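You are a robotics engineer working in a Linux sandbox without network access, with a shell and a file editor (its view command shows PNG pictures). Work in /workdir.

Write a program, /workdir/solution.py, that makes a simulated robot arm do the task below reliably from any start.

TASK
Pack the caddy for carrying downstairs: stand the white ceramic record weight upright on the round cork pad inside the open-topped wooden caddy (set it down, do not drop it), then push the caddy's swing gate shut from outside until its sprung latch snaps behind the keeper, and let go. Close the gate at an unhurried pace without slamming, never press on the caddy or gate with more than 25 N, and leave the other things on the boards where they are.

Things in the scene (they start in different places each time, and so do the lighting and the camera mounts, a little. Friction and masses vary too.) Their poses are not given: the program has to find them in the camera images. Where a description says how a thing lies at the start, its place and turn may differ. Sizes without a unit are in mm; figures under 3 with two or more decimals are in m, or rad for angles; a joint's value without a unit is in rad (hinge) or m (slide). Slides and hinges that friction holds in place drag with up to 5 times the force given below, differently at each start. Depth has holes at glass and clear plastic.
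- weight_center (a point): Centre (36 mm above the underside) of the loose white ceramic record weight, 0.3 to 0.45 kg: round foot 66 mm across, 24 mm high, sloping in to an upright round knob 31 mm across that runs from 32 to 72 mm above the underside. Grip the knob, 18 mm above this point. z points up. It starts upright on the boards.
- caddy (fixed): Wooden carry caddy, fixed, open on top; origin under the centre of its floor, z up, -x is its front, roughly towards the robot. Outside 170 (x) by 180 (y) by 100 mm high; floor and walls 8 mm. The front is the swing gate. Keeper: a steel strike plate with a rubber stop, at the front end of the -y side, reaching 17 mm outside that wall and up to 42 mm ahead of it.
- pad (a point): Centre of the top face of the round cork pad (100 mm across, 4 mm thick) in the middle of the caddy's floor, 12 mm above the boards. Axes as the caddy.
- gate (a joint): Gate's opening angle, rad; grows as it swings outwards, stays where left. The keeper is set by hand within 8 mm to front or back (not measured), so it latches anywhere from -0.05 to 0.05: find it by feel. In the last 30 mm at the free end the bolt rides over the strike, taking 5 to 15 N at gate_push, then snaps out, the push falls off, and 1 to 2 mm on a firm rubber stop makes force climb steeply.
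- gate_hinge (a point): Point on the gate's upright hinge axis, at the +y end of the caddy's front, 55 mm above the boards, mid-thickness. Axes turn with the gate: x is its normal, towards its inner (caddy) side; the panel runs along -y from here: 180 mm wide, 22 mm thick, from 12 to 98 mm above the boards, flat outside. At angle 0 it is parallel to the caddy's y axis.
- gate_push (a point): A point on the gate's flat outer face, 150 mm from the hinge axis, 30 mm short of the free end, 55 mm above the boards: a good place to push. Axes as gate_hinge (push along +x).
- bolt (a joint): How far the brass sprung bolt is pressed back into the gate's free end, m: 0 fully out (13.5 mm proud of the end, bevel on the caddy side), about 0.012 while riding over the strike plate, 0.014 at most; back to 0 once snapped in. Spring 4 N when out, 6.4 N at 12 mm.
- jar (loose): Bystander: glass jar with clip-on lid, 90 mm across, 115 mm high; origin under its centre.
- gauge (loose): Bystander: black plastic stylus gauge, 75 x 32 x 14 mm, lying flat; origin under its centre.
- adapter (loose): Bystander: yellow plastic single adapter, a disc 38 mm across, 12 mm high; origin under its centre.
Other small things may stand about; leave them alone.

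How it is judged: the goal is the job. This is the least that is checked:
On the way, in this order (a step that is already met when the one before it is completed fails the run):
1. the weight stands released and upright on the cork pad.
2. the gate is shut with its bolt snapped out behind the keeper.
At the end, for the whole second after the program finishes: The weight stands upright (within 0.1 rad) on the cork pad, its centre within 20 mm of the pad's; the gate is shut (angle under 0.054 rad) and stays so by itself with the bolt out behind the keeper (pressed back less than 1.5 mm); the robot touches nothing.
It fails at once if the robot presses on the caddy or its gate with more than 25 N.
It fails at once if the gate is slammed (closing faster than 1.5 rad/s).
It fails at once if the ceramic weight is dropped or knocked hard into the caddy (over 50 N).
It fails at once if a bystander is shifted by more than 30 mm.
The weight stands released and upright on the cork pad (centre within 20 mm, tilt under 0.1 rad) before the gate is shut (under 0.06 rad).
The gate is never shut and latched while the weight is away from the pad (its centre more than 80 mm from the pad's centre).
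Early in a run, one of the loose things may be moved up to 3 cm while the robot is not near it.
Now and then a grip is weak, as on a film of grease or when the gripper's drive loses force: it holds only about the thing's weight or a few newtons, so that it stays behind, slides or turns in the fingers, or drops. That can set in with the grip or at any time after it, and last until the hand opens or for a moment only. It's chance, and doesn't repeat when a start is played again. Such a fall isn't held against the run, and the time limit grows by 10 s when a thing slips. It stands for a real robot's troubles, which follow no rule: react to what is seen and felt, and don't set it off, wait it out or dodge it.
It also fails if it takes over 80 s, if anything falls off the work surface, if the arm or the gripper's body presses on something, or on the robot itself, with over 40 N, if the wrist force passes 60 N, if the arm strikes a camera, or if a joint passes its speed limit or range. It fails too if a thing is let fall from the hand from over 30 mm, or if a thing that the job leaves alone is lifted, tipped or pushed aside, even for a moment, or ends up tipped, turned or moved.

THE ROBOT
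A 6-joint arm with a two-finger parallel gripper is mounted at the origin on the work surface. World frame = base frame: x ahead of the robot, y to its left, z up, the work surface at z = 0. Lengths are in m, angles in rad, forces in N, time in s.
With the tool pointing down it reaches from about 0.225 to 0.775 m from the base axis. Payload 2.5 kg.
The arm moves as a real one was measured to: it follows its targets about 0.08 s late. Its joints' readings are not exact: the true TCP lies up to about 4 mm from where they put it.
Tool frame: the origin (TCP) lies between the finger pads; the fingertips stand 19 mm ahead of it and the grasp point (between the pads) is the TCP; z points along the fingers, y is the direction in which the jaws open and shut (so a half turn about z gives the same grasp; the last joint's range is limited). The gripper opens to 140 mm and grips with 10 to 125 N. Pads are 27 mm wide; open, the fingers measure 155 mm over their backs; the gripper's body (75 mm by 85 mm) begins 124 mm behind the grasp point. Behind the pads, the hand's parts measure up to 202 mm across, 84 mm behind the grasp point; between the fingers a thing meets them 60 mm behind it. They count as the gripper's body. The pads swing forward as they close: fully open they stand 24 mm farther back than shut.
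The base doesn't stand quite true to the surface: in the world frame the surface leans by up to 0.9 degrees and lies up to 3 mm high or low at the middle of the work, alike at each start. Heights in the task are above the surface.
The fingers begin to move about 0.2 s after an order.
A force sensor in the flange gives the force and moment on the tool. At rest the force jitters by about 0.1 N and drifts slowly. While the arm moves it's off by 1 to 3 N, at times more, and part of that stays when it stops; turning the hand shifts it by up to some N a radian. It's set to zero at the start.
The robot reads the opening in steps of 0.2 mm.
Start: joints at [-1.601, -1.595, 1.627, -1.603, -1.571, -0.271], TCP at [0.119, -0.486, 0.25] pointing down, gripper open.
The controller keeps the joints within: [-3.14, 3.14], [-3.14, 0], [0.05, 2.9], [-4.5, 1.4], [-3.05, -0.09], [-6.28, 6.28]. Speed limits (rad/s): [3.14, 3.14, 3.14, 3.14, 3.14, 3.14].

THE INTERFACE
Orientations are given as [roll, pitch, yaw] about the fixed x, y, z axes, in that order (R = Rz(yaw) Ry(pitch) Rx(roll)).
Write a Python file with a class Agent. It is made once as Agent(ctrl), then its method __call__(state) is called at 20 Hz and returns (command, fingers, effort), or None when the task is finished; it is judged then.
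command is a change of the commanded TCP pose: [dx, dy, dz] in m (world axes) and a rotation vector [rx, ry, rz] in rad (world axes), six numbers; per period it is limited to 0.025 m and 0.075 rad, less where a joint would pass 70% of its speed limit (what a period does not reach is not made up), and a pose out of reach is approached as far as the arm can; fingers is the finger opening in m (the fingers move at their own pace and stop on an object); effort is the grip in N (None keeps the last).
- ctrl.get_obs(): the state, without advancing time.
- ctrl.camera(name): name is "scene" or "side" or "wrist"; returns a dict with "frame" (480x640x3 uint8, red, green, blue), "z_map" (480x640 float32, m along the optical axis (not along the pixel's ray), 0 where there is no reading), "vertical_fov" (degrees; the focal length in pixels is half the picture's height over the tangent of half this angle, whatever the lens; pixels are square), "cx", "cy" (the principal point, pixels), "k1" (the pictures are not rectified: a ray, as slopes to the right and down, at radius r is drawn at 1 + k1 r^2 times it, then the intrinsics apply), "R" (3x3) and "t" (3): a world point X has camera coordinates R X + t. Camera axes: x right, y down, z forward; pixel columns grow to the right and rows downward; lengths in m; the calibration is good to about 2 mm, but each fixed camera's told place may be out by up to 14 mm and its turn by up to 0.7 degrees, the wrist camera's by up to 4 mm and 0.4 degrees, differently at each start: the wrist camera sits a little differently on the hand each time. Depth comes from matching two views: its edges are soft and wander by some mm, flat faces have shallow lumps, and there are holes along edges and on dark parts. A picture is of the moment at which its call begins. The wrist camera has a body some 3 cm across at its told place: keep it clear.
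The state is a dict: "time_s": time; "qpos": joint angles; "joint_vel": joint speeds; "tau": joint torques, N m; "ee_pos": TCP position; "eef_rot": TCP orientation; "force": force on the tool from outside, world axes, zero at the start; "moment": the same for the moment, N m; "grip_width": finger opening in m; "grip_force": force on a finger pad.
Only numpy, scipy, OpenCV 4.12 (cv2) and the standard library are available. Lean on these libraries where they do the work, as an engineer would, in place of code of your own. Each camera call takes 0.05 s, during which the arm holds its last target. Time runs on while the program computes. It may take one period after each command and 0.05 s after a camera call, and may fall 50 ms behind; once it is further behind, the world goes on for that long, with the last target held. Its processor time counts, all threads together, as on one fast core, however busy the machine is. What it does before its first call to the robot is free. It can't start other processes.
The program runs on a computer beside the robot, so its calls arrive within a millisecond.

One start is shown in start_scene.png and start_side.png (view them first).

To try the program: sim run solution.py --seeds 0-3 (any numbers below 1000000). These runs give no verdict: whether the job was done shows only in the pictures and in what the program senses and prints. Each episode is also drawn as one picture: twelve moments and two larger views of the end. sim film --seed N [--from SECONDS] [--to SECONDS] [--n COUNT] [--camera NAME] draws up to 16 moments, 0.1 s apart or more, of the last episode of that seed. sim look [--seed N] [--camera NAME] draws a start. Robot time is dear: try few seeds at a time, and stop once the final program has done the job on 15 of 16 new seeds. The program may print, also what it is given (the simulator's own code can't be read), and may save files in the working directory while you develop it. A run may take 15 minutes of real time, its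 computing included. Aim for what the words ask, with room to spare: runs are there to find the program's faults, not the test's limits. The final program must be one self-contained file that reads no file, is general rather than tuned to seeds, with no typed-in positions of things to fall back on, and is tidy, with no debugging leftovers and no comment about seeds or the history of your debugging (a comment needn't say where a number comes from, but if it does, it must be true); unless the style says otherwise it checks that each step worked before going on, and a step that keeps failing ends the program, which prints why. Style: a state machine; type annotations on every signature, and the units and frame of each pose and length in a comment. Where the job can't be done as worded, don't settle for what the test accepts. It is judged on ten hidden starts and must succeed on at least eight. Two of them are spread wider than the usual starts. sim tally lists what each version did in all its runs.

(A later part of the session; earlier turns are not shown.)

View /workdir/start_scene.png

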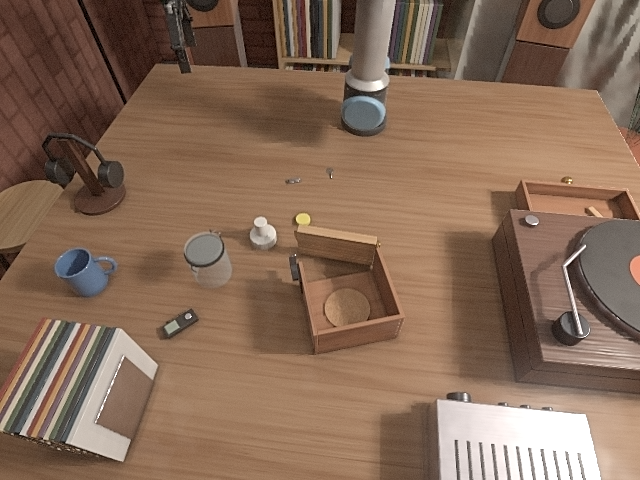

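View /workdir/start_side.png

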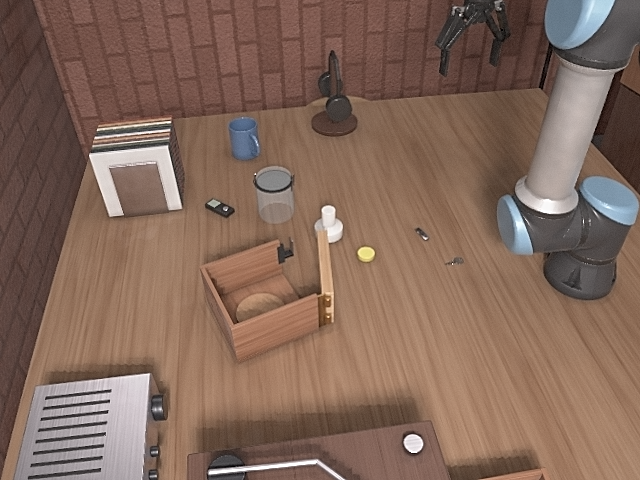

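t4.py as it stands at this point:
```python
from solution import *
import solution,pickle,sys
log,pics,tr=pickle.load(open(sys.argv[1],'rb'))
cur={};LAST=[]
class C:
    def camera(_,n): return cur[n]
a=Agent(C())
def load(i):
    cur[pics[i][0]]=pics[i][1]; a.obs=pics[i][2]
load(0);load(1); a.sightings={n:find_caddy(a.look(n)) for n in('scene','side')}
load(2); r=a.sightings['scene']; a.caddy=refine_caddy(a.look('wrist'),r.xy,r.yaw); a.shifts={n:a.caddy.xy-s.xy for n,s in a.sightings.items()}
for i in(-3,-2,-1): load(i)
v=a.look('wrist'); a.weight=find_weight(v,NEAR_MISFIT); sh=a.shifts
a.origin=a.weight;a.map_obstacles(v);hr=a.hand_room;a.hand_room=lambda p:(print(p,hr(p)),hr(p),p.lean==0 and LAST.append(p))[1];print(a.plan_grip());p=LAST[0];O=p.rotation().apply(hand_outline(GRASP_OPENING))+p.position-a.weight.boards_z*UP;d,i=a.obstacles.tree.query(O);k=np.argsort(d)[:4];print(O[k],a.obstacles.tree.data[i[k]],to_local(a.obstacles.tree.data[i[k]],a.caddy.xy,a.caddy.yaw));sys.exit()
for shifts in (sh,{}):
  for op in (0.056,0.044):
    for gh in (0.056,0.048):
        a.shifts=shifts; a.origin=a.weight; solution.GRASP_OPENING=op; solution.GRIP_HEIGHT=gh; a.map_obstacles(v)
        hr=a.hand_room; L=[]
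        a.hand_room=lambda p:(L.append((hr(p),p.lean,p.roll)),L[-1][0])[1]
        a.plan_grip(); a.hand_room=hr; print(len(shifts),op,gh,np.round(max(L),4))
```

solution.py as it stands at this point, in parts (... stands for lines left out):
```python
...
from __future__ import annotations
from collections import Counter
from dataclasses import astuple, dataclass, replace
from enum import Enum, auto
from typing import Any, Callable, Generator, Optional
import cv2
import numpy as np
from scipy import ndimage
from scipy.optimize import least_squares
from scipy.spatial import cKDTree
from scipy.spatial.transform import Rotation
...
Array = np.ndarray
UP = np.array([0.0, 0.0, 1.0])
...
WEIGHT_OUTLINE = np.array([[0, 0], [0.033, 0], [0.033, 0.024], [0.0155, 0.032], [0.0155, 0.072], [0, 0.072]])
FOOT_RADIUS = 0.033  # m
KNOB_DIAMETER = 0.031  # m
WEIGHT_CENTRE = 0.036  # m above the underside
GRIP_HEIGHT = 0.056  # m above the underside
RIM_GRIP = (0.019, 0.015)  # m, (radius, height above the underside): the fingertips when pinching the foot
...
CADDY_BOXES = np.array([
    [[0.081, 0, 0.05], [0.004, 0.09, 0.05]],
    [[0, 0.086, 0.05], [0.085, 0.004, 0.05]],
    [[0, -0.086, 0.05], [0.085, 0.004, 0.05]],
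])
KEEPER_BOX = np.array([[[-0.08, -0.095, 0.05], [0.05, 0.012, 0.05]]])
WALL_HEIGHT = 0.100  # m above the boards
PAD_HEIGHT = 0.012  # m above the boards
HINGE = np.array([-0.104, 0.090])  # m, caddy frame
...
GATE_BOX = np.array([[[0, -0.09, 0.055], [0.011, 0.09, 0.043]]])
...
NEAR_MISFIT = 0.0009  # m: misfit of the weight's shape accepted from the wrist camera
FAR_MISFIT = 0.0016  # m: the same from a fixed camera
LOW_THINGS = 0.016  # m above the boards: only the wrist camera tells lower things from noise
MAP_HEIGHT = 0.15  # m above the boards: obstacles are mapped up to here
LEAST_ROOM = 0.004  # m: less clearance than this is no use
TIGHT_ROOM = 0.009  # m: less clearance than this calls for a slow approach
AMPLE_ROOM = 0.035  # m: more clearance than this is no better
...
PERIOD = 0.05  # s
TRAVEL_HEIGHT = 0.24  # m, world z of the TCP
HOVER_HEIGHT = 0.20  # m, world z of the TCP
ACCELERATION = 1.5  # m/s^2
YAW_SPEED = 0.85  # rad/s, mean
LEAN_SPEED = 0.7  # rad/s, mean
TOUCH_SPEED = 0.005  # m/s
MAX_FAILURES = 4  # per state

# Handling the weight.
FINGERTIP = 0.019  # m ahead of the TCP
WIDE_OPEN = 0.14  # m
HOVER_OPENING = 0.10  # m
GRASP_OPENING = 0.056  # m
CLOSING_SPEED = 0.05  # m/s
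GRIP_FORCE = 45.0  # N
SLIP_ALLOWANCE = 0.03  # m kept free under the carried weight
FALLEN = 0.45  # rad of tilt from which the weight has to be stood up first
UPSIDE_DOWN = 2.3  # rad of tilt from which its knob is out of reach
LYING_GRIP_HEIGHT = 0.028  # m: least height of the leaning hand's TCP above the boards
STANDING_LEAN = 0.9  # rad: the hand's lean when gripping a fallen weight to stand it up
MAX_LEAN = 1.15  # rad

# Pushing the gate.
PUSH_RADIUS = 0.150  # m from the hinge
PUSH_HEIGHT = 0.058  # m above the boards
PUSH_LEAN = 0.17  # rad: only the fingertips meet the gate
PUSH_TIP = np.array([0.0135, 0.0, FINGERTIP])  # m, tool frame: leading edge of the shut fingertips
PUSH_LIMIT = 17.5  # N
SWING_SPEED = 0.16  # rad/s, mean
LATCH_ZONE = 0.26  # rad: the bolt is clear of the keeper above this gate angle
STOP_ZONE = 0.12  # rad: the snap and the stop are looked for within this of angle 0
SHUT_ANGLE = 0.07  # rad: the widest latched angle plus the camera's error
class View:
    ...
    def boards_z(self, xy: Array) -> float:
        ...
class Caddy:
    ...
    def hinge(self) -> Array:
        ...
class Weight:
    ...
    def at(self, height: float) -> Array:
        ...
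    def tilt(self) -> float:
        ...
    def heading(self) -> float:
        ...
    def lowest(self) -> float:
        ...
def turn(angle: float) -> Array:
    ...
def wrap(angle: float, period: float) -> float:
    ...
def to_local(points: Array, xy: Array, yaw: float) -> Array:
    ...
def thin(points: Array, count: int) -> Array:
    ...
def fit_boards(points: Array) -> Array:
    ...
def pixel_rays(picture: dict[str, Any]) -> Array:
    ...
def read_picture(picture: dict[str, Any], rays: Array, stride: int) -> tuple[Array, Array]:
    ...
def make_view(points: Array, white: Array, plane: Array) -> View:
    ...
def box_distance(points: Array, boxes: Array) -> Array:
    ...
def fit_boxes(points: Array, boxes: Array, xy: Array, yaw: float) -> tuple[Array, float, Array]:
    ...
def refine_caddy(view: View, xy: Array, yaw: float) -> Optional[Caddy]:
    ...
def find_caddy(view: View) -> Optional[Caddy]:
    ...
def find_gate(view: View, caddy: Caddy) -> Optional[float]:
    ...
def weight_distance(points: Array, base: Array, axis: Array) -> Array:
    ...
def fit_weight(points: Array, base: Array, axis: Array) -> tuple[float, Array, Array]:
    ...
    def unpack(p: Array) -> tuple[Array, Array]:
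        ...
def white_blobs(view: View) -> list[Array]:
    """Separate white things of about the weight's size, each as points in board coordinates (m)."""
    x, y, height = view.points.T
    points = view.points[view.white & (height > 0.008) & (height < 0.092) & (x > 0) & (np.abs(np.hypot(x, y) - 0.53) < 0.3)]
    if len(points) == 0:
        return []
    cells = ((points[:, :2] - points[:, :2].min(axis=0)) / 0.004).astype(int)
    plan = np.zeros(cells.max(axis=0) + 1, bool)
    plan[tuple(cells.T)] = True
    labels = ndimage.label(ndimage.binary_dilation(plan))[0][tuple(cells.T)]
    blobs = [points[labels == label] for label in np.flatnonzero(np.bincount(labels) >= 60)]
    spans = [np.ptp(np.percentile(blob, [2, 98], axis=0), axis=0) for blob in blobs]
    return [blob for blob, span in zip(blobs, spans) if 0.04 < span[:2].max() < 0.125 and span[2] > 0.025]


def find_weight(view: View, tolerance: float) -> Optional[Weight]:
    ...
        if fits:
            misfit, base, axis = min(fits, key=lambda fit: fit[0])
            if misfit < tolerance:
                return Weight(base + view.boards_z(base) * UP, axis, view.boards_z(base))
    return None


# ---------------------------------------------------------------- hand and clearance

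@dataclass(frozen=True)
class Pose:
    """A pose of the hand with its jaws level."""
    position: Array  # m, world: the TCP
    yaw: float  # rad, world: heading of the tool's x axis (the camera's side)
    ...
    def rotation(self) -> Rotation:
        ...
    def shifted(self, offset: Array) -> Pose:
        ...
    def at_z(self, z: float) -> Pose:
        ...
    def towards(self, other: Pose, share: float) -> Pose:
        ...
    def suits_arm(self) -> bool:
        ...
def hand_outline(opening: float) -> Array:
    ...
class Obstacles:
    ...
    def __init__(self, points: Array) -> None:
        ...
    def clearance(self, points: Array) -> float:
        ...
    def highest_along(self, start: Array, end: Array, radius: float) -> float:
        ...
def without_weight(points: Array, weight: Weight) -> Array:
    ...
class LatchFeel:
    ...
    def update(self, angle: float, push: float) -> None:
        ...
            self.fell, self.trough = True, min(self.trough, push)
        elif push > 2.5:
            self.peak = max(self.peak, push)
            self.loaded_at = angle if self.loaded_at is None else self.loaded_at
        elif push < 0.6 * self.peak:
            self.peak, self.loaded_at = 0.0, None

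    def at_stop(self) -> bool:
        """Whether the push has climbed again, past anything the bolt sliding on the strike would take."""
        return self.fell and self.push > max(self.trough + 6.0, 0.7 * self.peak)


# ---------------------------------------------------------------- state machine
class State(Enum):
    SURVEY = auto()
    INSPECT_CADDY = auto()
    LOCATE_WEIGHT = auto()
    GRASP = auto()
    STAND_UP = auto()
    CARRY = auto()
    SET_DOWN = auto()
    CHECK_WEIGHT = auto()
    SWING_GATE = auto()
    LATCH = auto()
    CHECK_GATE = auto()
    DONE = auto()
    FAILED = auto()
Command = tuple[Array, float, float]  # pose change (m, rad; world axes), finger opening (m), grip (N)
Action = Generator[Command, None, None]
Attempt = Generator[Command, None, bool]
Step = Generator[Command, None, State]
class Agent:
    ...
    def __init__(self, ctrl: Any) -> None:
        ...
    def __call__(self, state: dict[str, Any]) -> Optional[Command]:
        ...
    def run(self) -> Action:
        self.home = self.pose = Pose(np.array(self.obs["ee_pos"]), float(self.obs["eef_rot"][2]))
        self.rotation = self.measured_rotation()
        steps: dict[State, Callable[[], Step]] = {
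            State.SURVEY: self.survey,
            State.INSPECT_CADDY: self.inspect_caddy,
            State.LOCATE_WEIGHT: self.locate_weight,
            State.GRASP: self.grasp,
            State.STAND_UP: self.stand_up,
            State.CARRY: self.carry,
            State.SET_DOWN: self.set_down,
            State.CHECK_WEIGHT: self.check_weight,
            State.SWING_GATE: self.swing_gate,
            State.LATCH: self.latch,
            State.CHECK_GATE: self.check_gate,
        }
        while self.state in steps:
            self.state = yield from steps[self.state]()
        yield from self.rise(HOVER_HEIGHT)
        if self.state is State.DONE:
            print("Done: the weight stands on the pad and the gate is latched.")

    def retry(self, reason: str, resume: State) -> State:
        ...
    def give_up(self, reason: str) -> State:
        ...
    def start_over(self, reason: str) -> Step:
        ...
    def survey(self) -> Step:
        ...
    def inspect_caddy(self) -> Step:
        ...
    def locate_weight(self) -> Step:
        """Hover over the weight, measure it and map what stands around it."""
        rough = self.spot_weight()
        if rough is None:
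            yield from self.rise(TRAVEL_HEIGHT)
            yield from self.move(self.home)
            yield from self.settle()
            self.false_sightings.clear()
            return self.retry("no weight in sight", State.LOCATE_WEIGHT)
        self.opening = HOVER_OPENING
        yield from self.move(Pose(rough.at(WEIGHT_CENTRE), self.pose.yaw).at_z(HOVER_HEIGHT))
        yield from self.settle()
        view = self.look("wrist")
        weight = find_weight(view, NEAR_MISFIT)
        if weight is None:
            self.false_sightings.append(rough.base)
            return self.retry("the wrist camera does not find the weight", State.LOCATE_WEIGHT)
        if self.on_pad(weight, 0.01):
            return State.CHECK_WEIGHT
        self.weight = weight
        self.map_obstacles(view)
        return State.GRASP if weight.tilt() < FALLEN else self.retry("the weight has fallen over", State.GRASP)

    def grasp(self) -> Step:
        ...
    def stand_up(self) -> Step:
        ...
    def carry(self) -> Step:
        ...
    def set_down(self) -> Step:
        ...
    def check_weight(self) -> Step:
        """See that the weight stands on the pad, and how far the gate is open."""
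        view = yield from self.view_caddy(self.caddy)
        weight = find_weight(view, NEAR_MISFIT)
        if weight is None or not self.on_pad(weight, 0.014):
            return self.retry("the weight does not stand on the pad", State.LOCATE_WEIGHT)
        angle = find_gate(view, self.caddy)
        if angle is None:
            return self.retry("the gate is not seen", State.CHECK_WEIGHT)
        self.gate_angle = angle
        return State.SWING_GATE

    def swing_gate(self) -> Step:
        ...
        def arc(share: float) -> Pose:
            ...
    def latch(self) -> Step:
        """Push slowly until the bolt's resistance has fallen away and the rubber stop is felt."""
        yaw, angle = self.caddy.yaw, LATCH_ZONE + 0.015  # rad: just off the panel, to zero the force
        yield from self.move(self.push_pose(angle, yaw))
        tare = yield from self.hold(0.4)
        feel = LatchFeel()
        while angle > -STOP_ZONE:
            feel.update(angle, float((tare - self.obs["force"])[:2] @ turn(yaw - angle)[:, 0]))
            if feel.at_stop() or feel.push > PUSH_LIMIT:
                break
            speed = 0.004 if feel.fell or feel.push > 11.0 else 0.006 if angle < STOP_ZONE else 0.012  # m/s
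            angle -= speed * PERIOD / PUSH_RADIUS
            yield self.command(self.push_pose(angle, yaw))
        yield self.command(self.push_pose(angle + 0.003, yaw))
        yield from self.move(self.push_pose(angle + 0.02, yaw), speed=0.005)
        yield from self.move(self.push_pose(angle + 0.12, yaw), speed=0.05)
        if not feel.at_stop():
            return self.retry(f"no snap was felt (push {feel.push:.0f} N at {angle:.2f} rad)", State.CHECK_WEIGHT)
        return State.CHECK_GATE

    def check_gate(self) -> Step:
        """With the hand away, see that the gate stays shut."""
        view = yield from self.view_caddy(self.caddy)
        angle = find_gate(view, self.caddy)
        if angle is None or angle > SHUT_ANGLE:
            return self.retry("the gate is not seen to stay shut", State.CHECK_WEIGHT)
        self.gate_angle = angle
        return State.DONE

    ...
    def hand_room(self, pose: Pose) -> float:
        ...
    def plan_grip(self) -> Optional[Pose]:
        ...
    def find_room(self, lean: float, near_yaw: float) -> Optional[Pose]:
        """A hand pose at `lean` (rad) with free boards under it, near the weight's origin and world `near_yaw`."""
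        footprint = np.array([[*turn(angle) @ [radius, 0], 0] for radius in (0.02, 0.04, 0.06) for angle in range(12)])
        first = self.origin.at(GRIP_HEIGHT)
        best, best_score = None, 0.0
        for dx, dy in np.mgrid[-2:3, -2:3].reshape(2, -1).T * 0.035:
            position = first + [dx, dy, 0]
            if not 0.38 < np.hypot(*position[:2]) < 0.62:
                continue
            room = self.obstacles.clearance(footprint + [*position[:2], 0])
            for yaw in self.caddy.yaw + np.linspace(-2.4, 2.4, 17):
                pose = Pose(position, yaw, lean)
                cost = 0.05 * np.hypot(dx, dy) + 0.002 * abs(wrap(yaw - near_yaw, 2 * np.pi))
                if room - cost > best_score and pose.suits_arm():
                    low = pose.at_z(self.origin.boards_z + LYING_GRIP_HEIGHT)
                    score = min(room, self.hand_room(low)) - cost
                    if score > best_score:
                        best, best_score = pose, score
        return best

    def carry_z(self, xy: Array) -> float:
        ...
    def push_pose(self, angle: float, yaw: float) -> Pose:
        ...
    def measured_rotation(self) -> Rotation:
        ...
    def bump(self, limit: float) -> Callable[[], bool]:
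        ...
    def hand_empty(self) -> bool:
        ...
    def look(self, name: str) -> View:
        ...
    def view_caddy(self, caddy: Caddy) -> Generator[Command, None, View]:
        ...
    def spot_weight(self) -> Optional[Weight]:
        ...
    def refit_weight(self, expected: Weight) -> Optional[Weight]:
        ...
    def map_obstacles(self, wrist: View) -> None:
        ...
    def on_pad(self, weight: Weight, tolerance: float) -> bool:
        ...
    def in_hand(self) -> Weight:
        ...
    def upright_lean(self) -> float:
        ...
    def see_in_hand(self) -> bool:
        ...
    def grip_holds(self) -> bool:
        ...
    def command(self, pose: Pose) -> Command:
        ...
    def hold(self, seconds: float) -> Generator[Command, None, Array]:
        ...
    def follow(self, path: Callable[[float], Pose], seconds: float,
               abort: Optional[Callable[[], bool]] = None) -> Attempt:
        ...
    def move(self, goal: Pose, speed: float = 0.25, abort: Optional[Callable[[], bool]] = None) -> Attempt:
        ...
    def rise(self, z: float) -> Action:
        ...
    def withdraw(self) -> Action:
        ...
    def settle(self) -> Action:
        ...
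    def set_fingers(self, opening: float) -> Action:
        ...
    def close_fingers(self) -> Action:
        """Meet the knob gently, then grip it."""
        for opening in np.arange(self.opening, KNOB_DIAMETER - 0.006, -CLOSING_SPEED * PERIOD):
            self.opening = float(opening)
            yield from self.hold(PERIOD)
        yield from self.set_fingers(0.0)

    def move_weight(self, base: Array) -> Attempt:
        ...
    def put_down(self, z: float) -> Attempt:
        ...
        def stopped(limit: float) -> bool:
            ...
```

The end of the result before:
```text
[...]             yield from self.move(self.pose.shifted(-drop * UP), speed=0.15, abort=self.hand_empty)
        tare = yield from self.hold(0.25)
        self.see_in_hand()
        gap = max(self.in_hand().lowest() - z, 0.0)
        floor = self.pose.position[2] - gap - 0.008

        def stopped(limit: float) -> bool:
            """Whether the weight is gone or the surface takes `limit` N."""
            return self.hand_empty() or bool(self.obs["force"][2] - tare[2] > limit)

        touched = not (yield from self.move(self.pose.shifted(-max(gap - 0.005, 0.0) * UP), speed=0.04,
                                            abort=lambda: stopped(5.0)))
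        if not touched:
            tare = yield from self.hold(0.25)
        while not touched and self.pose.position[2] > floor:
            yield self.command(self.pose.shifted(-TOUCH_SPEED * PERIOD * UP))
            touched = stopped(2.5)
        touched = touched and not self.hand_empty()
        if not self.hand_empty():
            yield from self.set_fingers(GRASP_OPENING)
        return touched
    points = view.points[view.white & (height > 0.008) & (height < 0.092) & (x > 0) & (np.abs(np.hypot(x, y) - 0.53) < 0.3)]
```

```bash
cd /workdir; python3 - <<'E'
s=open('solution.py').read()
def R(a,b):
    global s
    assert s.count(a)==1,(s.count(a),a)
    s=s.replace(a,b)
R("GRASP_OPENING = 0.056","GRASP_OPENING = 0.050")
R('''    points = view.points[view.white & (height > 0.008) & (height < 0.092) & (x > 0) & (np.abs(np.hypot(x, y) - 0.53) < 0.3)]
''','''    in_reach = (np.hypot(x, y) > 0.23) & (np.hypot(x, y) < 0.83)
    points = view.points[view.white & in_reach & (height > 0.008) & (height < 0.092)]
''')
R('''        footprint = np.array([[*turn(angle) @ [radius, 0], 0] for radius in (0.02, 0.04, 0.06) for angle in range(12)])
''','''        footprint = np.array([[*turn(angle) @ [radius, 0], 0]  # m, around the knob
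                              for radius in (0.02, 0.04, 0.06) for angle in np.linspace(0, 2 * np.pi, 25)])
''')
R('''            speed = 0.004 if feel.fell or feel.push > 11.0 else 0.006 if angle < STOP_ZONE else 0.012  # m/s
            angle -= speed * PERIOD / PUSH_RADIUS
''','''            angle -= feel.safe_speed(angle) * PERIOD / PUSH_RADIUS
''')
R('''    def at_stop(self)''','''    def safe_speed(self, angle: float) -> float:
        """Pushing speed (m/s) at a gate angle (rad): slower as the stop or the force limit comes near."""
        if self.push > 10.0:
            return 0.002
        if self.fell:
            return 0.004
        return 0.006 if angle < STOP_ZONE else 0.012

    def at_stop(self)''')
R('''print("Done: the weight stands on the pad and the gate is latched.")''','''print(f"Done: the weight stands on the pad and the gate is latched at {self.gate_angle:.3f} rad.")''')
R('''        """With the hand away, see that the gate stays shut."""''','''        """With the hand away, see that the gate stays shut and the weight is still in place."""''')
R('''        self.gate_angle = angle
        return State.DONE''','''        weight = find_weight(view, NEAR_MISFIT)
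        if weight is None or not self.on_pad(weight, 0.017):
            return self.retry("the weight is no longer seen on the pad", State.CHECK_GATE)
        self.gate_angle = angle
        return State.DONE''')
R("# ---------------------------------------------------------------- hand and clearance","# ---------------------------------------------------------------- hand, clearance and feel")
R('''    """Meet the knob gently''','''    """Meet the weight gently''')
R("for either","for either") if False else None
R("PUSH_RADIUS = 0.150","PUSH_RADIUS = 0.150")
open('solution.py','w').write(s)
E
sed -n 318,520p solution.py; awk 'length>120' solution.py; (cat solution.py dev.py drop.py; echo DROP_AT=0.33) > try.py; sim run try.py --seeds 104
```

```text
    return [blob for blob, span in zip(blobs, spans) if 0.04 < span[:2].max() < 0.125 and span[2] > 0.025]


def find_weight(view: View, tolerance: float) -> Optional[Weight]:
    """The white thing that best fits the weight's shape, upright or fallen, within `tolerance` m."""
    blobs = [thin(blob, 300) for blob in white_blobs(view)]
    lying = [np.array([np.cos(a), np.sin(a), -0.15]) / np.hypot(1, 0.15) for a in np.arange(6) * np.pi / 3]
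    for axes in ([UP], lying):
        fits = []
        for blob in blobs:
            top = np.percentile(blob[:, 2], 98)
            centre = np.array([*np.median(blob[:, :2], axis=0), top - WEIGHT_CENTRE])
            fits += [fit_weight(blob, centre - WEIGHT_CENTRE * axis, axis) for axis in axes]
        if fits:
            misfit, base, axis = min(fits, key=lambda fit: fit[0])
            if misfit < tolerance:
                return Weight(base + view.boards_z(base) * UP, axis, view.boards_z(base))
    return None


# ---------------------------------------------------------------- hand, clearance and feel

@dataclass(frozen=True)
class Pose:
    """A pose of the hand with its jaws level."""
    position: Array  # m, world: the TCP
    yaw: float  # rad, world: heading of the tool's x axis (the camera's side)
    lean: float = 0.0  # rad from pointing down; the fingertips lean towards that heading

    def rotation(self) -> Rotation:
        return Rotation.from_euler("xyz", [np.pi, -self.lean, self.yaw])

    def shifted(self, offset: Array) -> Pose:
        """Moved by `offset`, m, world axes."""
        return replace(self, position=self.position + offset)

    def at_z(self, z: float) -> Pose:
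        """Moved up or down to world `z`, m."""
        return self.shifted((z - self.position[2]) * UP)

    def towards(self, other: Pose, share: float) -> Pose:
        """The pose `share` (0 to 1) of the way to another."""
        return Pose(*(mine + share * (theirs - mine) for mine, theirs in zip(astuple(self), astuple(other))))

    def suits_arm(self) -> bool:
        """Whether the lean is mostly sideways as seen from the base, so the arm neither folds nor stretches."""
        bearing = np.arctan2(self.position[1], self.position[0])
        return bool(abs(np.sin(self.lean) * np.cos(self.yaw - bearing)) < 0.45)


def hand_outline(opening: float) -> Array:
    """Points on the fingers, body and camera at a finger opening (m); m, tool frame."""
    half = opening / 2
    profile = np.array([[half + 0.008, FINGERTIP], [half + 0.008, -0.045], [half + 0.032, -0.062],
                        [0.065, -0.14], [0.043, -0.2]])  # (y, z) up the back of one finger
    back = np.vstack([np.linspace(a, b, 6) for a, b in zip(profile, profile[1:])])
    fingers = [[x, side * y, z] for y, z in back for side in (-1, 1) for x in (-0.015, 0.015)]
    body = [[x, y, z] for x in (-0.04, 0.04) for y in (-0.04, 0, 0.04) for z in (-0.124, -0.16, -0.2, -0.26)]
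    camera = [[0.085, y, -0.19] for y in (-0.015, 0.03)]
    return np.array(fingers + body + camera)


class Obstacles:
    """Whatever stands on the boards, taken as solid from its top down. Board coordinates, m."""

    def __init__(self, points: Array) -> None:
        cell = 0.005  # m
        cells = np.round(points / cell).astype(np.int64)
        _, first, counts = np.unique(cells @ [2 ** 24, 2 ** 12, 1], return_index=True, return_counts=True)
        self.tops = points[first[counts >= 2]]
        below = [self.tops[self.tops[:, 2] > z] * [1, 1, 0] + z * UP for z in np.arange(0.0, MAP_HEIGHT, 0.01)]
        self.tree = cKDTree(np.vstack([self.tops, *below]), balanced_tree=False)

    def clearance(self, points: Array) -> float:
        """Smallest distance (m) from the points to an obstacle, capped at AMPLE_ROOM."""
        return float(min(self.tree.query(points, distance_upper_bound=AMPLE_ROOM)[0].min(), AMPLE_ROOM))

    def highest_along(self, start: Array, end: Array, radius: float) -> float:
        """Height (m) of the tallest thing within `radius` m of the line between two world xy."""
        line = cKDTree(np.linspace(start, end, 60))
        return float(self.tops[line.query(self.tops[:, :2])[0] < radius, 2].max(initial=0.0))


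def without_weight(points: Array, weight: Weight) -> Array:
    """The points (board coordinates, m) that are not on the weight."""
    base = weight.base - weight.boards_z * UP
    own = np.linalg.norm(points - base - WEIGHT_CENTRE * weight.axis, axis=1) < 0.07
    own[own] = weight_distance(points[own], base, weight.axis) < 0.015
    return points[~own]


@dataclass
class LatchFeel:
    """Follows the push on the gate: it builds up along the strike, falls off, then climbs on the stop."""
    push: float = 0.0  # N
    peak: float = 0.0  # N, while the bolt rides over the strike
    trough: float = np.inf  # N, since the fall
    loaded_at: Optional[float] = None  # rad: gate angle since which the bolt has resisted
    fell: bool = False

    def update(self, angle: float, push: float) -> None:
        """Take in the push (N) felt at a gate angle (rad)."""
        self.push = push
        ridden = self.loaded_at is not None and self.loaded_at - angle > 0.02 and angle < STOP_ZONE
        if self.fell or (ridden and push < 0.6 * self.peak):
            self.fell, self.trough = True, min(self.trough, push)
        elif push > 2.5:
            self.peak = max(self.peak, push)
            self.loaded_at = angle if self.loaded_at is None else self.loaded_at
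        elif push < 0.6 * self.peak:
            self.peak, self.loaded_at = 0.0, None

    def safe_speed(self, angle: float) -> float:
        """Pushing speed (m/s) at a gate angle (rad): slower as the stop or the force limit comes near."""
        if self.push > 10.0:
            return 0.002
        if self.fell:
            return 0.004
        return 0.006 if angle < STOP_ZONE else 0.012

    def at_stop(self) -> bool:
        """Whether the push has climbed again, past anything the bolt sliding on the strike would take."""
        return self.fell and self.push > max(self.trough + 6.0, 0.7 * self.peak)


# ---------------------------------------------------------------- state machine

class State(Enum):
    SURVEY = auto()
    INSPECT_CADDY = auto()
    LOCATE_WEIGHT = auto()
    GRASP = auto()
    STAND_UP = auto()
    CARRY = auto()
    SET_DOWN = auto()
    CHECK_WEIGHT = auto()
    SWING_GATE = auto()
    LATCH = auto()
    CHECK_GATE = auto()
    DONE = auto()
    FAILED = auto()


Command = tuple[Array, float, float]  # pose change (m, rad; world axes), finger opening (m), grip (N)
Action = Generator[Command, None, None]
Attempt = Generator[Command, None, bool]
Step = Generator[Command, None, State]


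class Agent:
    """State machine: each state is a generator of commands that returns the next state."""

    def __init__(self, ctrl: Any) -> None:
        self.ctrl = ctrl
        self.obs: dict[str, Any] = {}
        self.home: Pose  # the hand at the start
        self.pose: Pose  # the hand as commanded
        self.rotation: Rotation  # world: the controller's target orientation
        self.opening = WIDE_OPEN  # m, as commanded
        self.rays: dict[str, Array] = {}
        self.sightings: dict[str, Caddy] = {}  # the caddy as each fixed camera sees it
        self.shifts: dict[str, Array] = {}  # m, world xy: brings a fixed camera into line with the wrist camera
        self.caddy: Optional[Caddy] = None
        self.gate_angle = 0.0  # rad
        self.weight: Weight  # as last seen at rest
        self.origin: Optional[Weight] = None  # as first seen
        self.clutter = np.empty((0, 3))  # m, board coordinates: low things around the origin
        self.false_sightings: list[Array] = []  # m, world: places where the weight turned out not to be
        self.obstacles: Obstacles
        self.grip = np.zeros((2, 3))  # tool frame: the held weight's base (m) and axis
        self.failures: Counter[State] = Counter()
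        self.state = State.SURVEY
        self.commands = self.run()

    def __call__(self, state: dict[str, Any]) -> Optional[Command]:
        self.obs = state
        return next(self.commands, None)

    def run(self) -> Action:
        self.home = self.pose = Pose(np.array(self.obs["ee_pos"]), float(self.obs["eef_rot"][2]))
        self.rotation = self.measured_rotation()
        steps: dict[State, Callable[[], Step]] = {
            State.SURVEY: self.survey,
            State.INSPECT_CADDY: self.inspect_caddy,
            State.LOCATE_WEIGHT: self.locate_weight,
            State.GRASP: self.grasp,
            State.STAND_UP: self.stand_up,
            State.CARRY: self.carry,
            State.SET_DOWN: self.set_down,
            State.CHECK_WEIGHT: self.check_weight,
            State.SWING_GATE: self.swing_gate,
            State.LATCH: self.latch,
            State.CHECK_GATE: self.check_gate,
        }
        while self.state in steps:
            self.state = yield from steps[self.state]()
        yield from self.rise(HOVER_HEIGHT)
        if self.state is State.DONE:
            print(f"Done: the weight stands on the pad and the gate is latched at {self.gate_angle:.3f} rad.")

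    def retry(self, reason: str, resume: State) -> State:
        """Count a failure of the current state; go on at `resume` unless it keeps failing."""
        self.failures[self.state] += 1
seed 104: ran (16.81 s, 0.91 s of it while the program computed)
  peaks (forces smoothed over 0.04 s; joint_speed as a share of its limit): {'wrist_N': 5.3, 'joint_speed': 0.3}
  printed:
    0.0 SURVEY | 0.5 INSPECT_CADDY | 3.9 LOCATE_WEIGHT | [grip [ 0.548 -0.384 -0.003] tilt 0.02 dyaw 0.00 lean 0.00 room 0.035] 6.3 GRASP | [hand True [ 0.8 -1.5 56.5] 0.01 44N] 10.1 CARRY | [hand True [ 0.5 -1.4 56.5] 0.01 44N] CARRY at 13.7 s: the weight slipped out of the hand; going on with LOCATE_WEIGHT.
    13.7 LOCATE_WEIGHT | LOCATE_WEIGHT at 15.2 s: the weight has fallen over; going on with GRASP.
    [grip [ 0.585 -0.059  0.039] tilt 1.92 None Giving up in GRASP: the fingers cannot get at the weight.
    15.2 FAILED | gate 0.000 tail [] tag 7002_0879
seed 104 drawn, picture: /workdir/pics/film_39_104.png
1 run
```

```bash
cd /workdir; python3 t4.py data/run_7002_0879.pkl
```

```text
Pose(position=array([ 0.56425386, -0.01033891,  0.02767639]), yaw=-1.1662320145999807, lean=np.float64(0.9)) 0.001760715921923733
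Pose(position=array([ 0.56425386, -0.01033891,  0.02767639]), yaw=-1.1662320145999807, lean=np.float64(0.8)) 0.0008933415253708671
Pose(position=array([ 0.5768241 , -0.03969602,  0.07071355]), yaw=0.40456431219491595, lean=0.0) 0.0015257176901100182
Pose(position=array([ 0.5768241 , -0.03969602,  0.07071355]), yaw=0.554564312194916, lean=0.0) 0.002992904525030243
Pose(position=array([ 0.5768241 , -0.03969602,  0.07071355]), yaw=0.25456431219491593, lean=0.0) 0.0016432559982558854
Pose(position=array([ 0.5768241 , -0.03969602,  0.07071355]), yaw=0.554564312194916, lean=0.0) 0.002992904525030243
Pose(position=array([ 0.5768241 , -0.03969602,  0.07071355]), yaw=0.25456431219491593, lean=0.0) 0.0016432559982558854
Pose(position=array([ 0.5768241 , -0.03969602,  0.07071355]), yaw=0.40456431219491595, lean=0.0) 0.0015257176901100182
None
[[ 0.57762381 -0.00345571  0.0505684 ]
 [ 0.57762381 -0.00345571  0.0889684 ]
 [ 0.57762381 -0.00345571  0.1017684 ]
 [ 0.57762381 -0.00345571  0.0633684 ]] [[ 0.57821521 -0.00216924  0.05      ]
 [ 0.57821521 -0.00216924  0.09      ]
 [ 0.57821521 -0.00216924  0.1       ]
 [ 0.57821521 -0.00216924  0.06      ]] [[-0.10755102 -0.107       0.05      ]
 [-0.10755102 -0.107       0.09      ]
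 [-0.10755102 -0.107       0.1       ]
 [-0.10755102 -0.107       0.06      ]]
```

```bash
cd /workdir; sim run solution.py --seeds 2000-2007
```

```text
seed 2000: ran (39.26 s, 0.36 s of it while the program computed)
  peaks (forces smoothed over 0.04 s; joint_speed as a share of its limit): {'wrist_N': 10.1, 'joint_speed': 0.45}
  printed:
    GRASP at 12.2 s: the weight did not come up firmly with the hand; going on with LOCATE_WEIGHT.
    Done: the weight stands on the pad and the gate is latched at -0.015 rad.
seed 2001: ran (32.62 s, 0.37 s of it while the program computed)
  peaks (forces smoothed over 0.04 s; joint_speed as a share of its limit): {'wrist_N': 9.87, 'joint_speed': 0.38}
  printed:
    Done: the weight stands on the pad and the gate is latched at 0.001 rad.
seed 2002: ran (34.02 s, 0.37 s of it while the program computed)
  peaks (forces smoothed over 0.04 s; joint_speed as a share of its limit): {'wrist_N': 11.48, 'joint_speed': 0.45}
  printed:
    Done: the weight stands on the pad and the gate is latched at -0.021 rad.
seed 2003: ran (34.62 s, 0.37 s of it while the program computed)
  peaks (forces smoothed over 0.04 s; joint_speed as a share of its limit): {'wrist_N': 11.51, 'joint_speed': 0.37}
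  printed:
    Done: the weight stands on the pad and the gate is latched at -0.049 rad.
seed 2004: ran (41.0 s, 0.45 s of it while the program computed)
  peaks (forces smoothed over 0.04 s; joint_speed as a share of its limit): {'wrist_N': 11.75, 'joint_speed': 0.4}
  printed:
    GRASP at 13.3 s: the weight did not come up firmly with the hand; going on with LOCATE_WEIGHT.
    Done: the weight stands on the pad and the gate is latched at -0.006 rad.
seed 2005: ran (30.27 s, 0.33 s of it while the program computed)
  peaks (forces smoothed over 0.04 s; joint_speed as a share of its limit): {'wrist_N': 10.84, 'joint_speed': 0.4}
  printed:
    Done: the weight stands on the pad and the gate is latched at 0.044 rad.
seed 2006: ran (32.72 s, 0.42 s of it while the program computed)
  peaks (forces smoothed over 0.04 s; joint_speed as a share of its limit): {'wrist_N': 11.89, 'joint_speed': 0.35}
  printed:
    Done: the weight stands on the pad and the gate is latched at 0.010 rad.
seed 2007: ran (39.72 s, 0.47 s of it while the program computed)
  peaks (forces smoothed over 0.04 s; joint_speed as a share of its limit): {'wrist_N': 9.65, 'joint_speed': 0.46}
  printed:
    GRASP at 13.0 s: the weight did not come up firmly with the hand; going on with LOCATE_WEIGHT.
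    Done: the weight stands on the pad and the gate is latched at 0.015 rad.
seed 2000 drawn, picture: /workdir/pics/film_47_2000.png
seed 2001 drawn, picture: /workdir/pics/film_47_2001.png
seed 2002 drawn, picture: /workdir/pics/film_47_2002.png
seed 2003 drawn, picture: /workdir/pics/film_47_2003.png
seed 2004 drawn, picture: /workdir/pics/film_47_2004.png
seed 2005 drawn, picture: /workdir/pics/film_47_2005.png
seed 2006 drawn, picture: /workdir/pics/film_47_2006.png
seed 2007 drawn, picture: /workdir/pics/film_47_2007.png
8 run
```

```bash
cd /workdir; sim film --seed 2000 --from 8.6 --to 11 --n 8 --camera wrist; sim film --seed 2004 --from 9.4 --to 12 --n 8 --camera wrist; sim film --seed 2007 --from 9.2 --to 11.8 --n 8 --camera wrist; ls -t pics | head -3; python3 - <<'E'
import cv2,numpy as np,glob,os
f=sorted(glob.glob('pics/part_*_200*'),key=os.path.getmtime)
cv2.imwrite('m.png',np.vstack([np.hstack([cv2.imread(p)[300*(k//3):300*(k//3)+300,400*(k%3):400*(k%3)+400][70:240,90:300] for k in range(8)]) for p in f]))
I=[cv2.imread(f'pics/film_47_{s}.png')[675:,:600] for s in range(2000,2008)]
cv2.imwrite('m2.png',np.vstack([np.hstack([i[:,80:520] for i in I[k:k+4]]) for k in(0,4)]))
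E
```

View /workdir/m.png

View /workdir/m2.png

```text
picture: /workdir/pics/part_2_2000.png
picture: /workdir/pics/part_3_2004.png
picture: /workdir/pics/part_4_2007.png
part_4_2007.png
part_3_2004.png
part_2_2000.png
```

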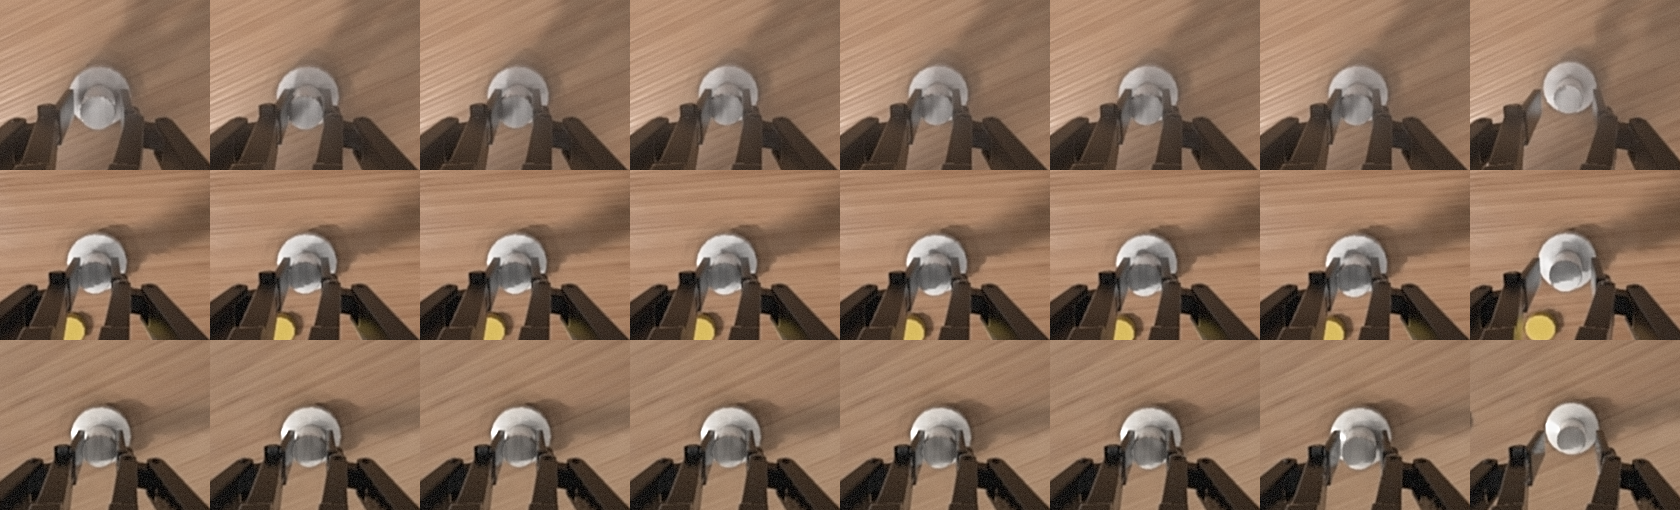

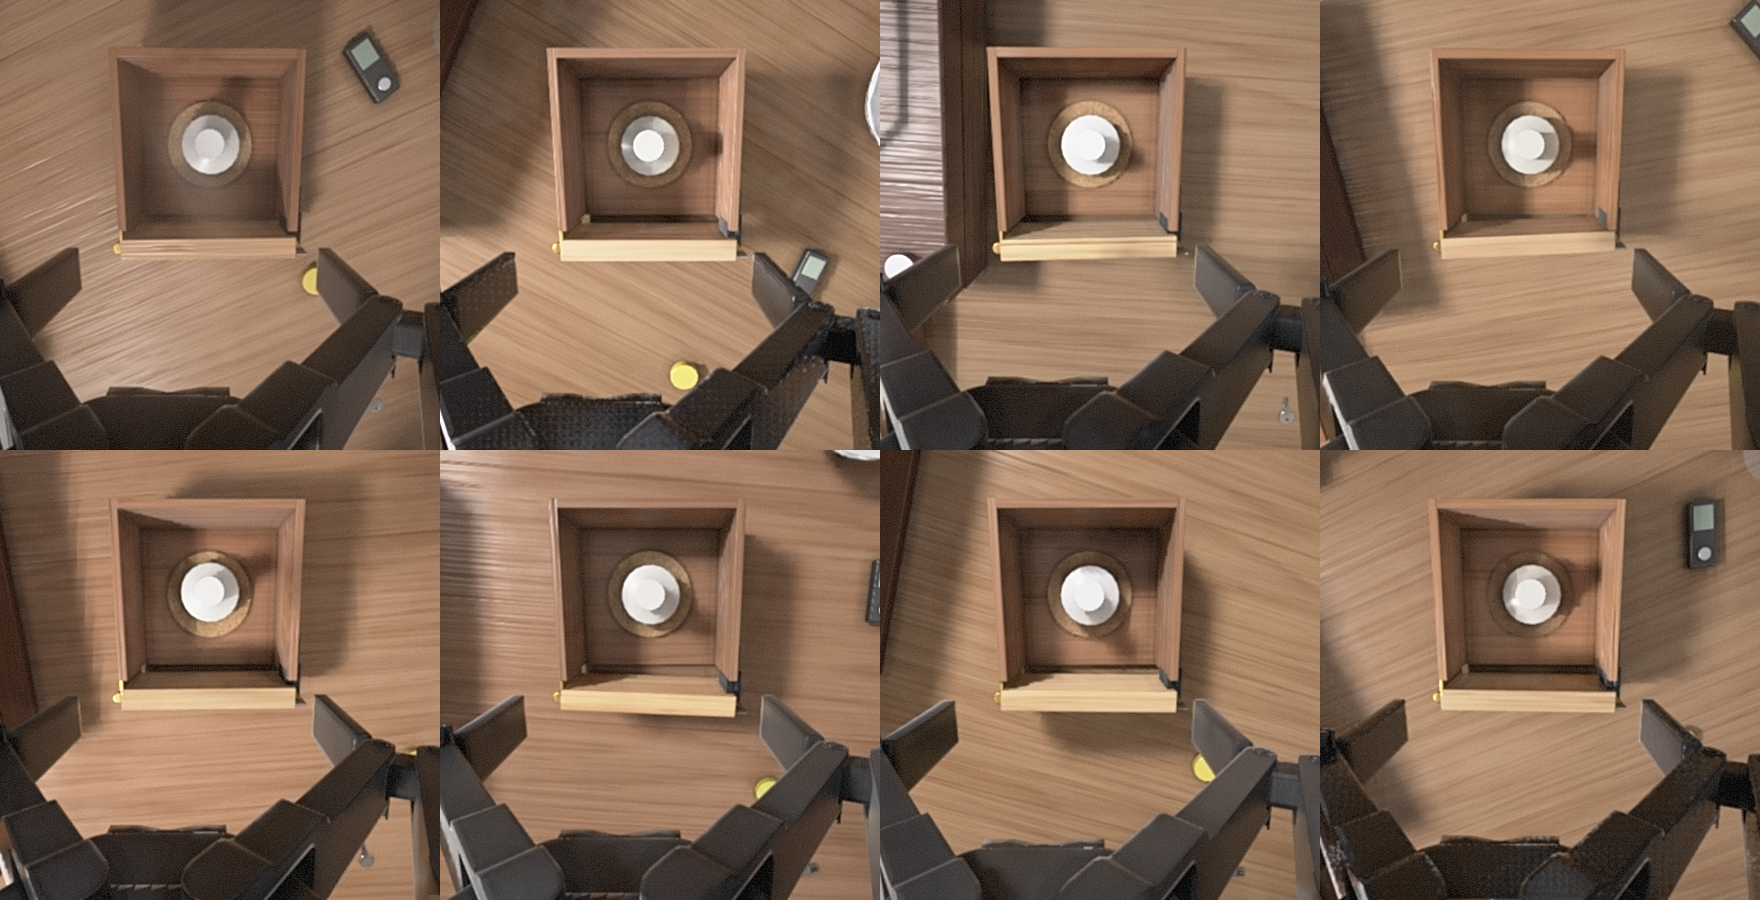

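```bash
cd /workdir; rm data/run_*; (cat solution.py dev.py; cat <<'E'
_f=fit_weight
def fit_weight(*a):
    r=_f(*a); print('m%.2f'%(r[0]*1000),end=' '); return r
E
) > try.py; sim run try.py --seeds 2007 | grep -v drawn
```

```bash
cd /workdir; sim run solution.py --seeds 2008-2015
```

```text
seed 2007: ran (31.63 s, 0.33 s of it while the program computed)
  peaks (forces smoothed over 0.04 s; joint_speed as a share of its limit): {'wrist_N': 9.64, 'joint_speed': 0.46}
  printed:
    0.0 SURVEY | 0.5 INSPECT_CADDY | m0.47 3.4 LOCATE_WEIGHT | m0.39 [grip [ 0.336 -0.282 -0.007] tilt 0.02 dyaw 0.00 lean 0.00 room 0.035] 5.3 GRASP | m0.35 m0.35 m0.32 m0.34 [hand True [-0.1  2.1 56. ] 0.01 44N] 9.1 CARRY | m0.31 m0.31 [hand True [ 0.1  2.2 56.1] 0.01 44N] 12.8 SET_DOWN | m0.32 m1.96 [hand True [ 0.1  2.2 56.1] 0.01 44N] m0.38 m1.95 [hand True [ 0.2  1.7 56.2] 0.01 44N] 15.6 CHECK_WEIGHT | m0.43 [off [-1.4 -1.8] 0.04] 17.2 SWING_GATE | 22.4 LATCH | 28.6 CHECK_GATE | m0.44 Done: the weight stands on the pad and the gate is latched at 0.018 rad.
    30.3 DONE | gate 0.018 tail [7.6, 8.0, 8.3, 2.1, 2.1, 1.8, 2.3, 0.6, 1.0, 1.9, 5.3] tag 6537_0209
1 run
```

```text
seed 2008: ran (31.47 s, 0.37 s of it while the program computed)
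  peaks (forces smoothed over 0.04 s; joint_speed as a share of its limit): {'wrist_N': 10.78, 'joint_speed': 0.38}
  printed:
    Done: the weight stands on the pad and the gate is latched at 0.017 rad.
seed 2009: ran (40.66 s, 0.36 s of it while the program computed)
  peaks (forces smoothed over 0.04 s; joint_speed as a share of its limit): {'wrist_N': 11.78, 'joint_speed': 0.41}
  printed:
    GRASP at 12.7 s: the weight did not come up firmly with the hand; going on with LOCATE_WEIGHT.
    Done: the weight stands on the pad and the gate is latched at 0.011 rad.
seed 2010: ran (32.91 s, 0.36 s of it while the program computed)
  peaks (forces smoothed over 0.04 s; joint_speed as a share of its limit): {'wrist_N': 11.45, 'joint_speed': 0.37}
  printed:
    Done: the weight stands on the pad and the gate is latched at -0.033 rad.
seed 2011: ran (36.83 s, 0.38 s of it while the program computed)
  peaks (forces smoothed over 0.04 s; joint_speed as a share of its limit): {'wrist_N': 10.33, 'joint_speed': 0.36}
  printed:
    GRASP at 11.9 s: the weight did not come up firmly with the hand; going on with LOCATE_WEIGHT.
    Done: the weight stands on the pad and the gate is latched at -0.016 rad.
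seed 2012: ran (32.11 s, 0.31 s of it while the program computed)
  peaks (forces smoothed over 0.04 s; joint_speed as a share of its limit): {'wrist_N': 10.94, 'joint_speed': 0.37}
  printed:
    Done: the weight stands on the pad and the gate is latched at -0.032 rad.
seed 2013: ran (31.77 s, 0.33 s of it while the program computed)
  peaks (forces smoothed over 0.04 s; joint_speed as a share of its limit): {'wrist_N': 12.11, 'joint_speed': 0.35}
  printed:
    Done: the weight stands on the pad and the gate is latched at -0.031 rad.
seed 2014: ran (32.88 s, 0.53 s of it while the program computed)
  peaks (forces smoothed over 0.04 s; joint_speed as a share of its limit): {'wrist_N': 10.88, 'joint_speed': 0.36}
  printed:
    Done: the weight stands on the pad and the gate is latched at -0.026 rad.
seed 2015: ran (29.58 s, 0.33 s of it while the program computed)
  peaks (forces smoothed over 0.04 s; joint_speed as a share of its limit): {'wrist_N': 10.7, 'joint_speed': 0.39}
  printed:
    Done: the weight stands on the pad and the gate is latched at 0.023 rad.
seed 2008 drawn, picture: /workdir/pics/film_56_2008.png
seed 2009 drawn, picture: /workdir/pics/film_56_2009.png
seed 2010 drawn, picture: /workdir/pics/film_56_2010.png
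seed 2011 drawn, picture: /workdir/pics/film_56_2011.png
seed 2012 drawn, picture: /workdir/pics/film_56_2012.png
seed 2013 drawn, picture: /workdir/pics/film_56_2013.png
seed 2014 drawn, picture: /workdir/pics/film_56_2014.png
seed 2015 drawn, picture: /workdir/pics/film_56_2015.png
8 run
```

```bash
cd /workdir; python3 - <<'E'
import cv2,numpy as np
F=[cv2.imread(f'pics/film_{47 if s<2008 else 56}_{s}.png') for s in range(2000,2016)]
T=[np.hstack([f[50:200,20:250],f[500:650,920:1150]]) for f in F]
A=np.vstack([np.hstack(T[k:k+4]) for k in range(0,16,4)])
B=np.hstack([f[700:960,185:415] for f in F[8:]])
cv2.imwrite('m.png',np.vstack([A,B]))
E
sim tally; python3 - <<'E'
import ast
t=ast.parse(open('/workdir/solution.py').read())
print([f.name for f in ast.walk(t) if isinstance(f,ast.FunctionDef) and (f.returns is None or any(a.annotation is None and a.arg!='self' for a in f.args.args))])
E
grep -n "print(\|open(\|seed" solution.py
```

View /workdir/m.png

```text
versions 1-6: 20 runs
version 7, try.py: 1 runs, on seeds 7; peak wrist force 7 N, highest fall 97 mm, largest shift of a thing to be left alone 0 mm
version 8, try.py: 8 runs, on seeds 100-107; peak wrist force 12 N, highest fall 0 mm, largest shift of a thing to be left alone 0 mm
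version 9, try.py: 1 runs, on seeds 7; peak wrist force 10 N, highest fall 94 mm, largest shift of a thing to be left alone 0 mm
version 10, try.py: 2 runs, on seeds 101-102; peak wrist force 11 N, highest fall 85 mm, largest shift of a thing to be left alone 0 mm
version 11, try.py: 2 runs, on seeds 103-104; peak wrist force 16 N, highest fall 113 mm, largest shift of a thing to be left alone 0 mm
version 12, try.py: 1 runs, on seeds 102; peak wrist force 10 N, highest fall 96 mm, largest shift of a thing to be left alone 0 mm
version 13, try.py: 1 runs, on seeds 104; peak wrist force 5 N, highest fall 113 mm, largest shift of a thing to be left alone 0 mm
version 14, try.py: 1 runs, on seeds 104; peak wrist force 5 N, highest fall 104 mm, largest shift of a thing to be left alone 0 mm
version 15, try.py: 1 runs, on seeds 3; peak wrist force 11 N, highest fall 36 mm, largest shift of a thing to be left alone 0 mm
version 16, try.py: 1 runs, on seeds 104; peak wrist force 5 N, highest fall 113 mm, largest shift of a thing to be left alone 0 mm
version 17, solution.py as it stands: 16 runs, on seeds 2000-2015; peak wrist force 12 N, highest fall 0 mm, largest shift of a thing to be left alone 0 mm
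version 18, try.py: 1 runs, on seeds 2007; peak wrist force 10 N, highest fall 0 mm, largest shift of a thing to be left alone 0 mm
[]
516:            print(f"Done: the weight stands on the pad and the gate is latched at {self.gate_angle:.3f} rad.")
523:        print(f"{self.state.name} at {self.obs['time_s']:.1f} s: {reason}; going on with {resume.name}.")
527:        print(f"Giving up in {self.state.name}: {reason}.")
```

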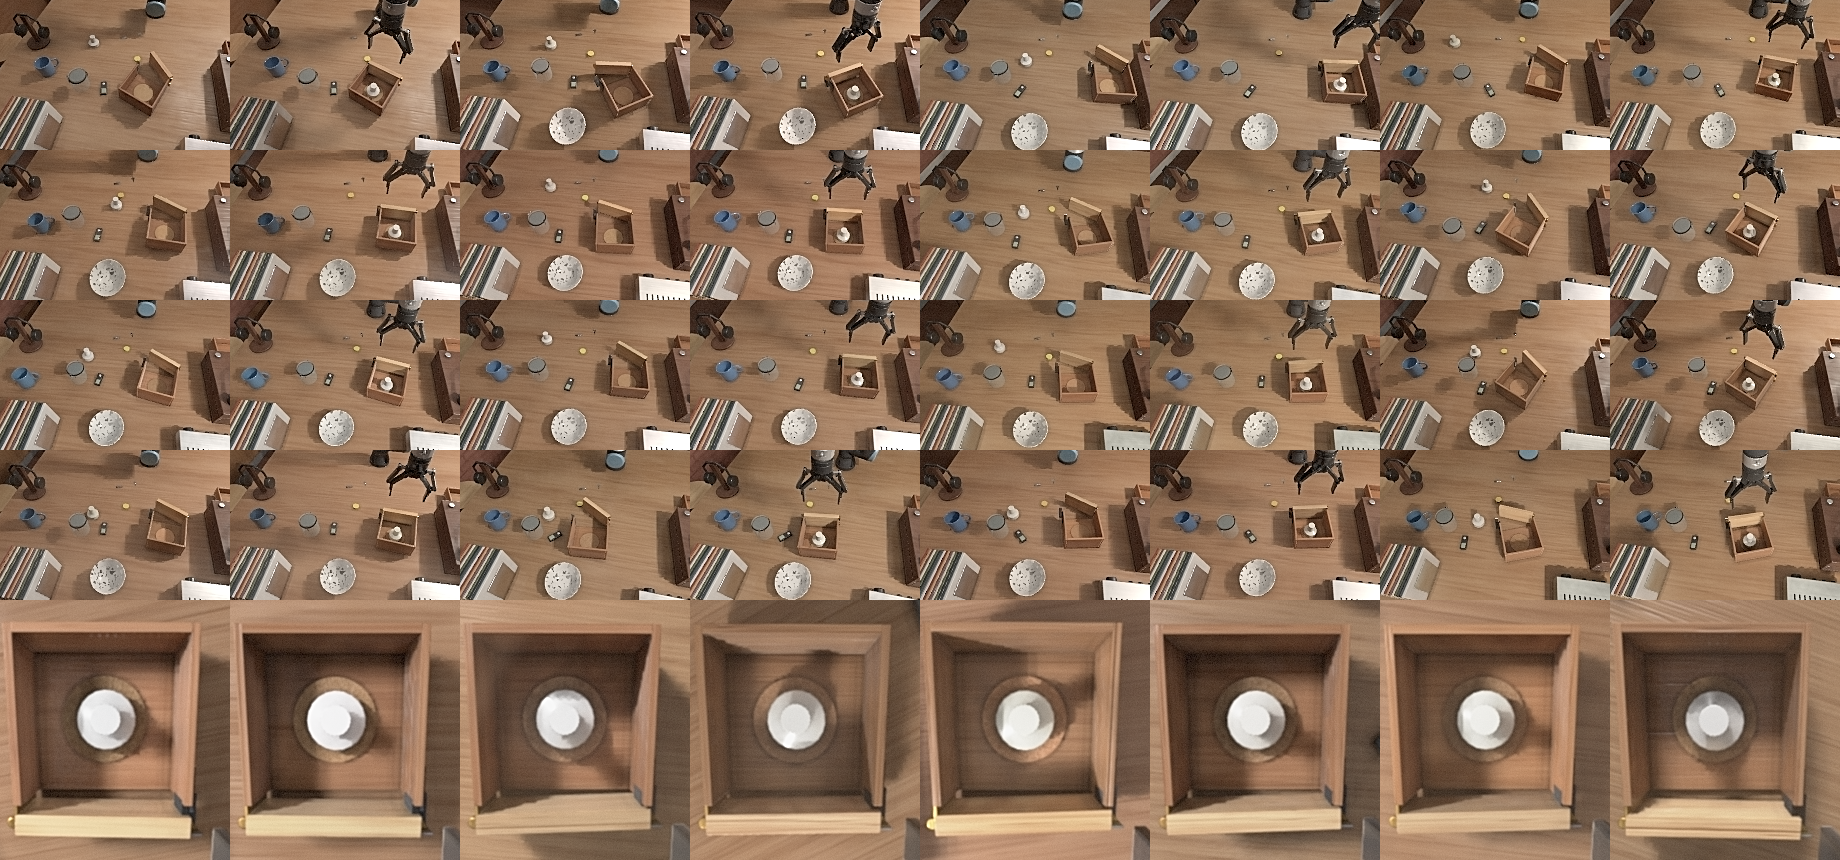

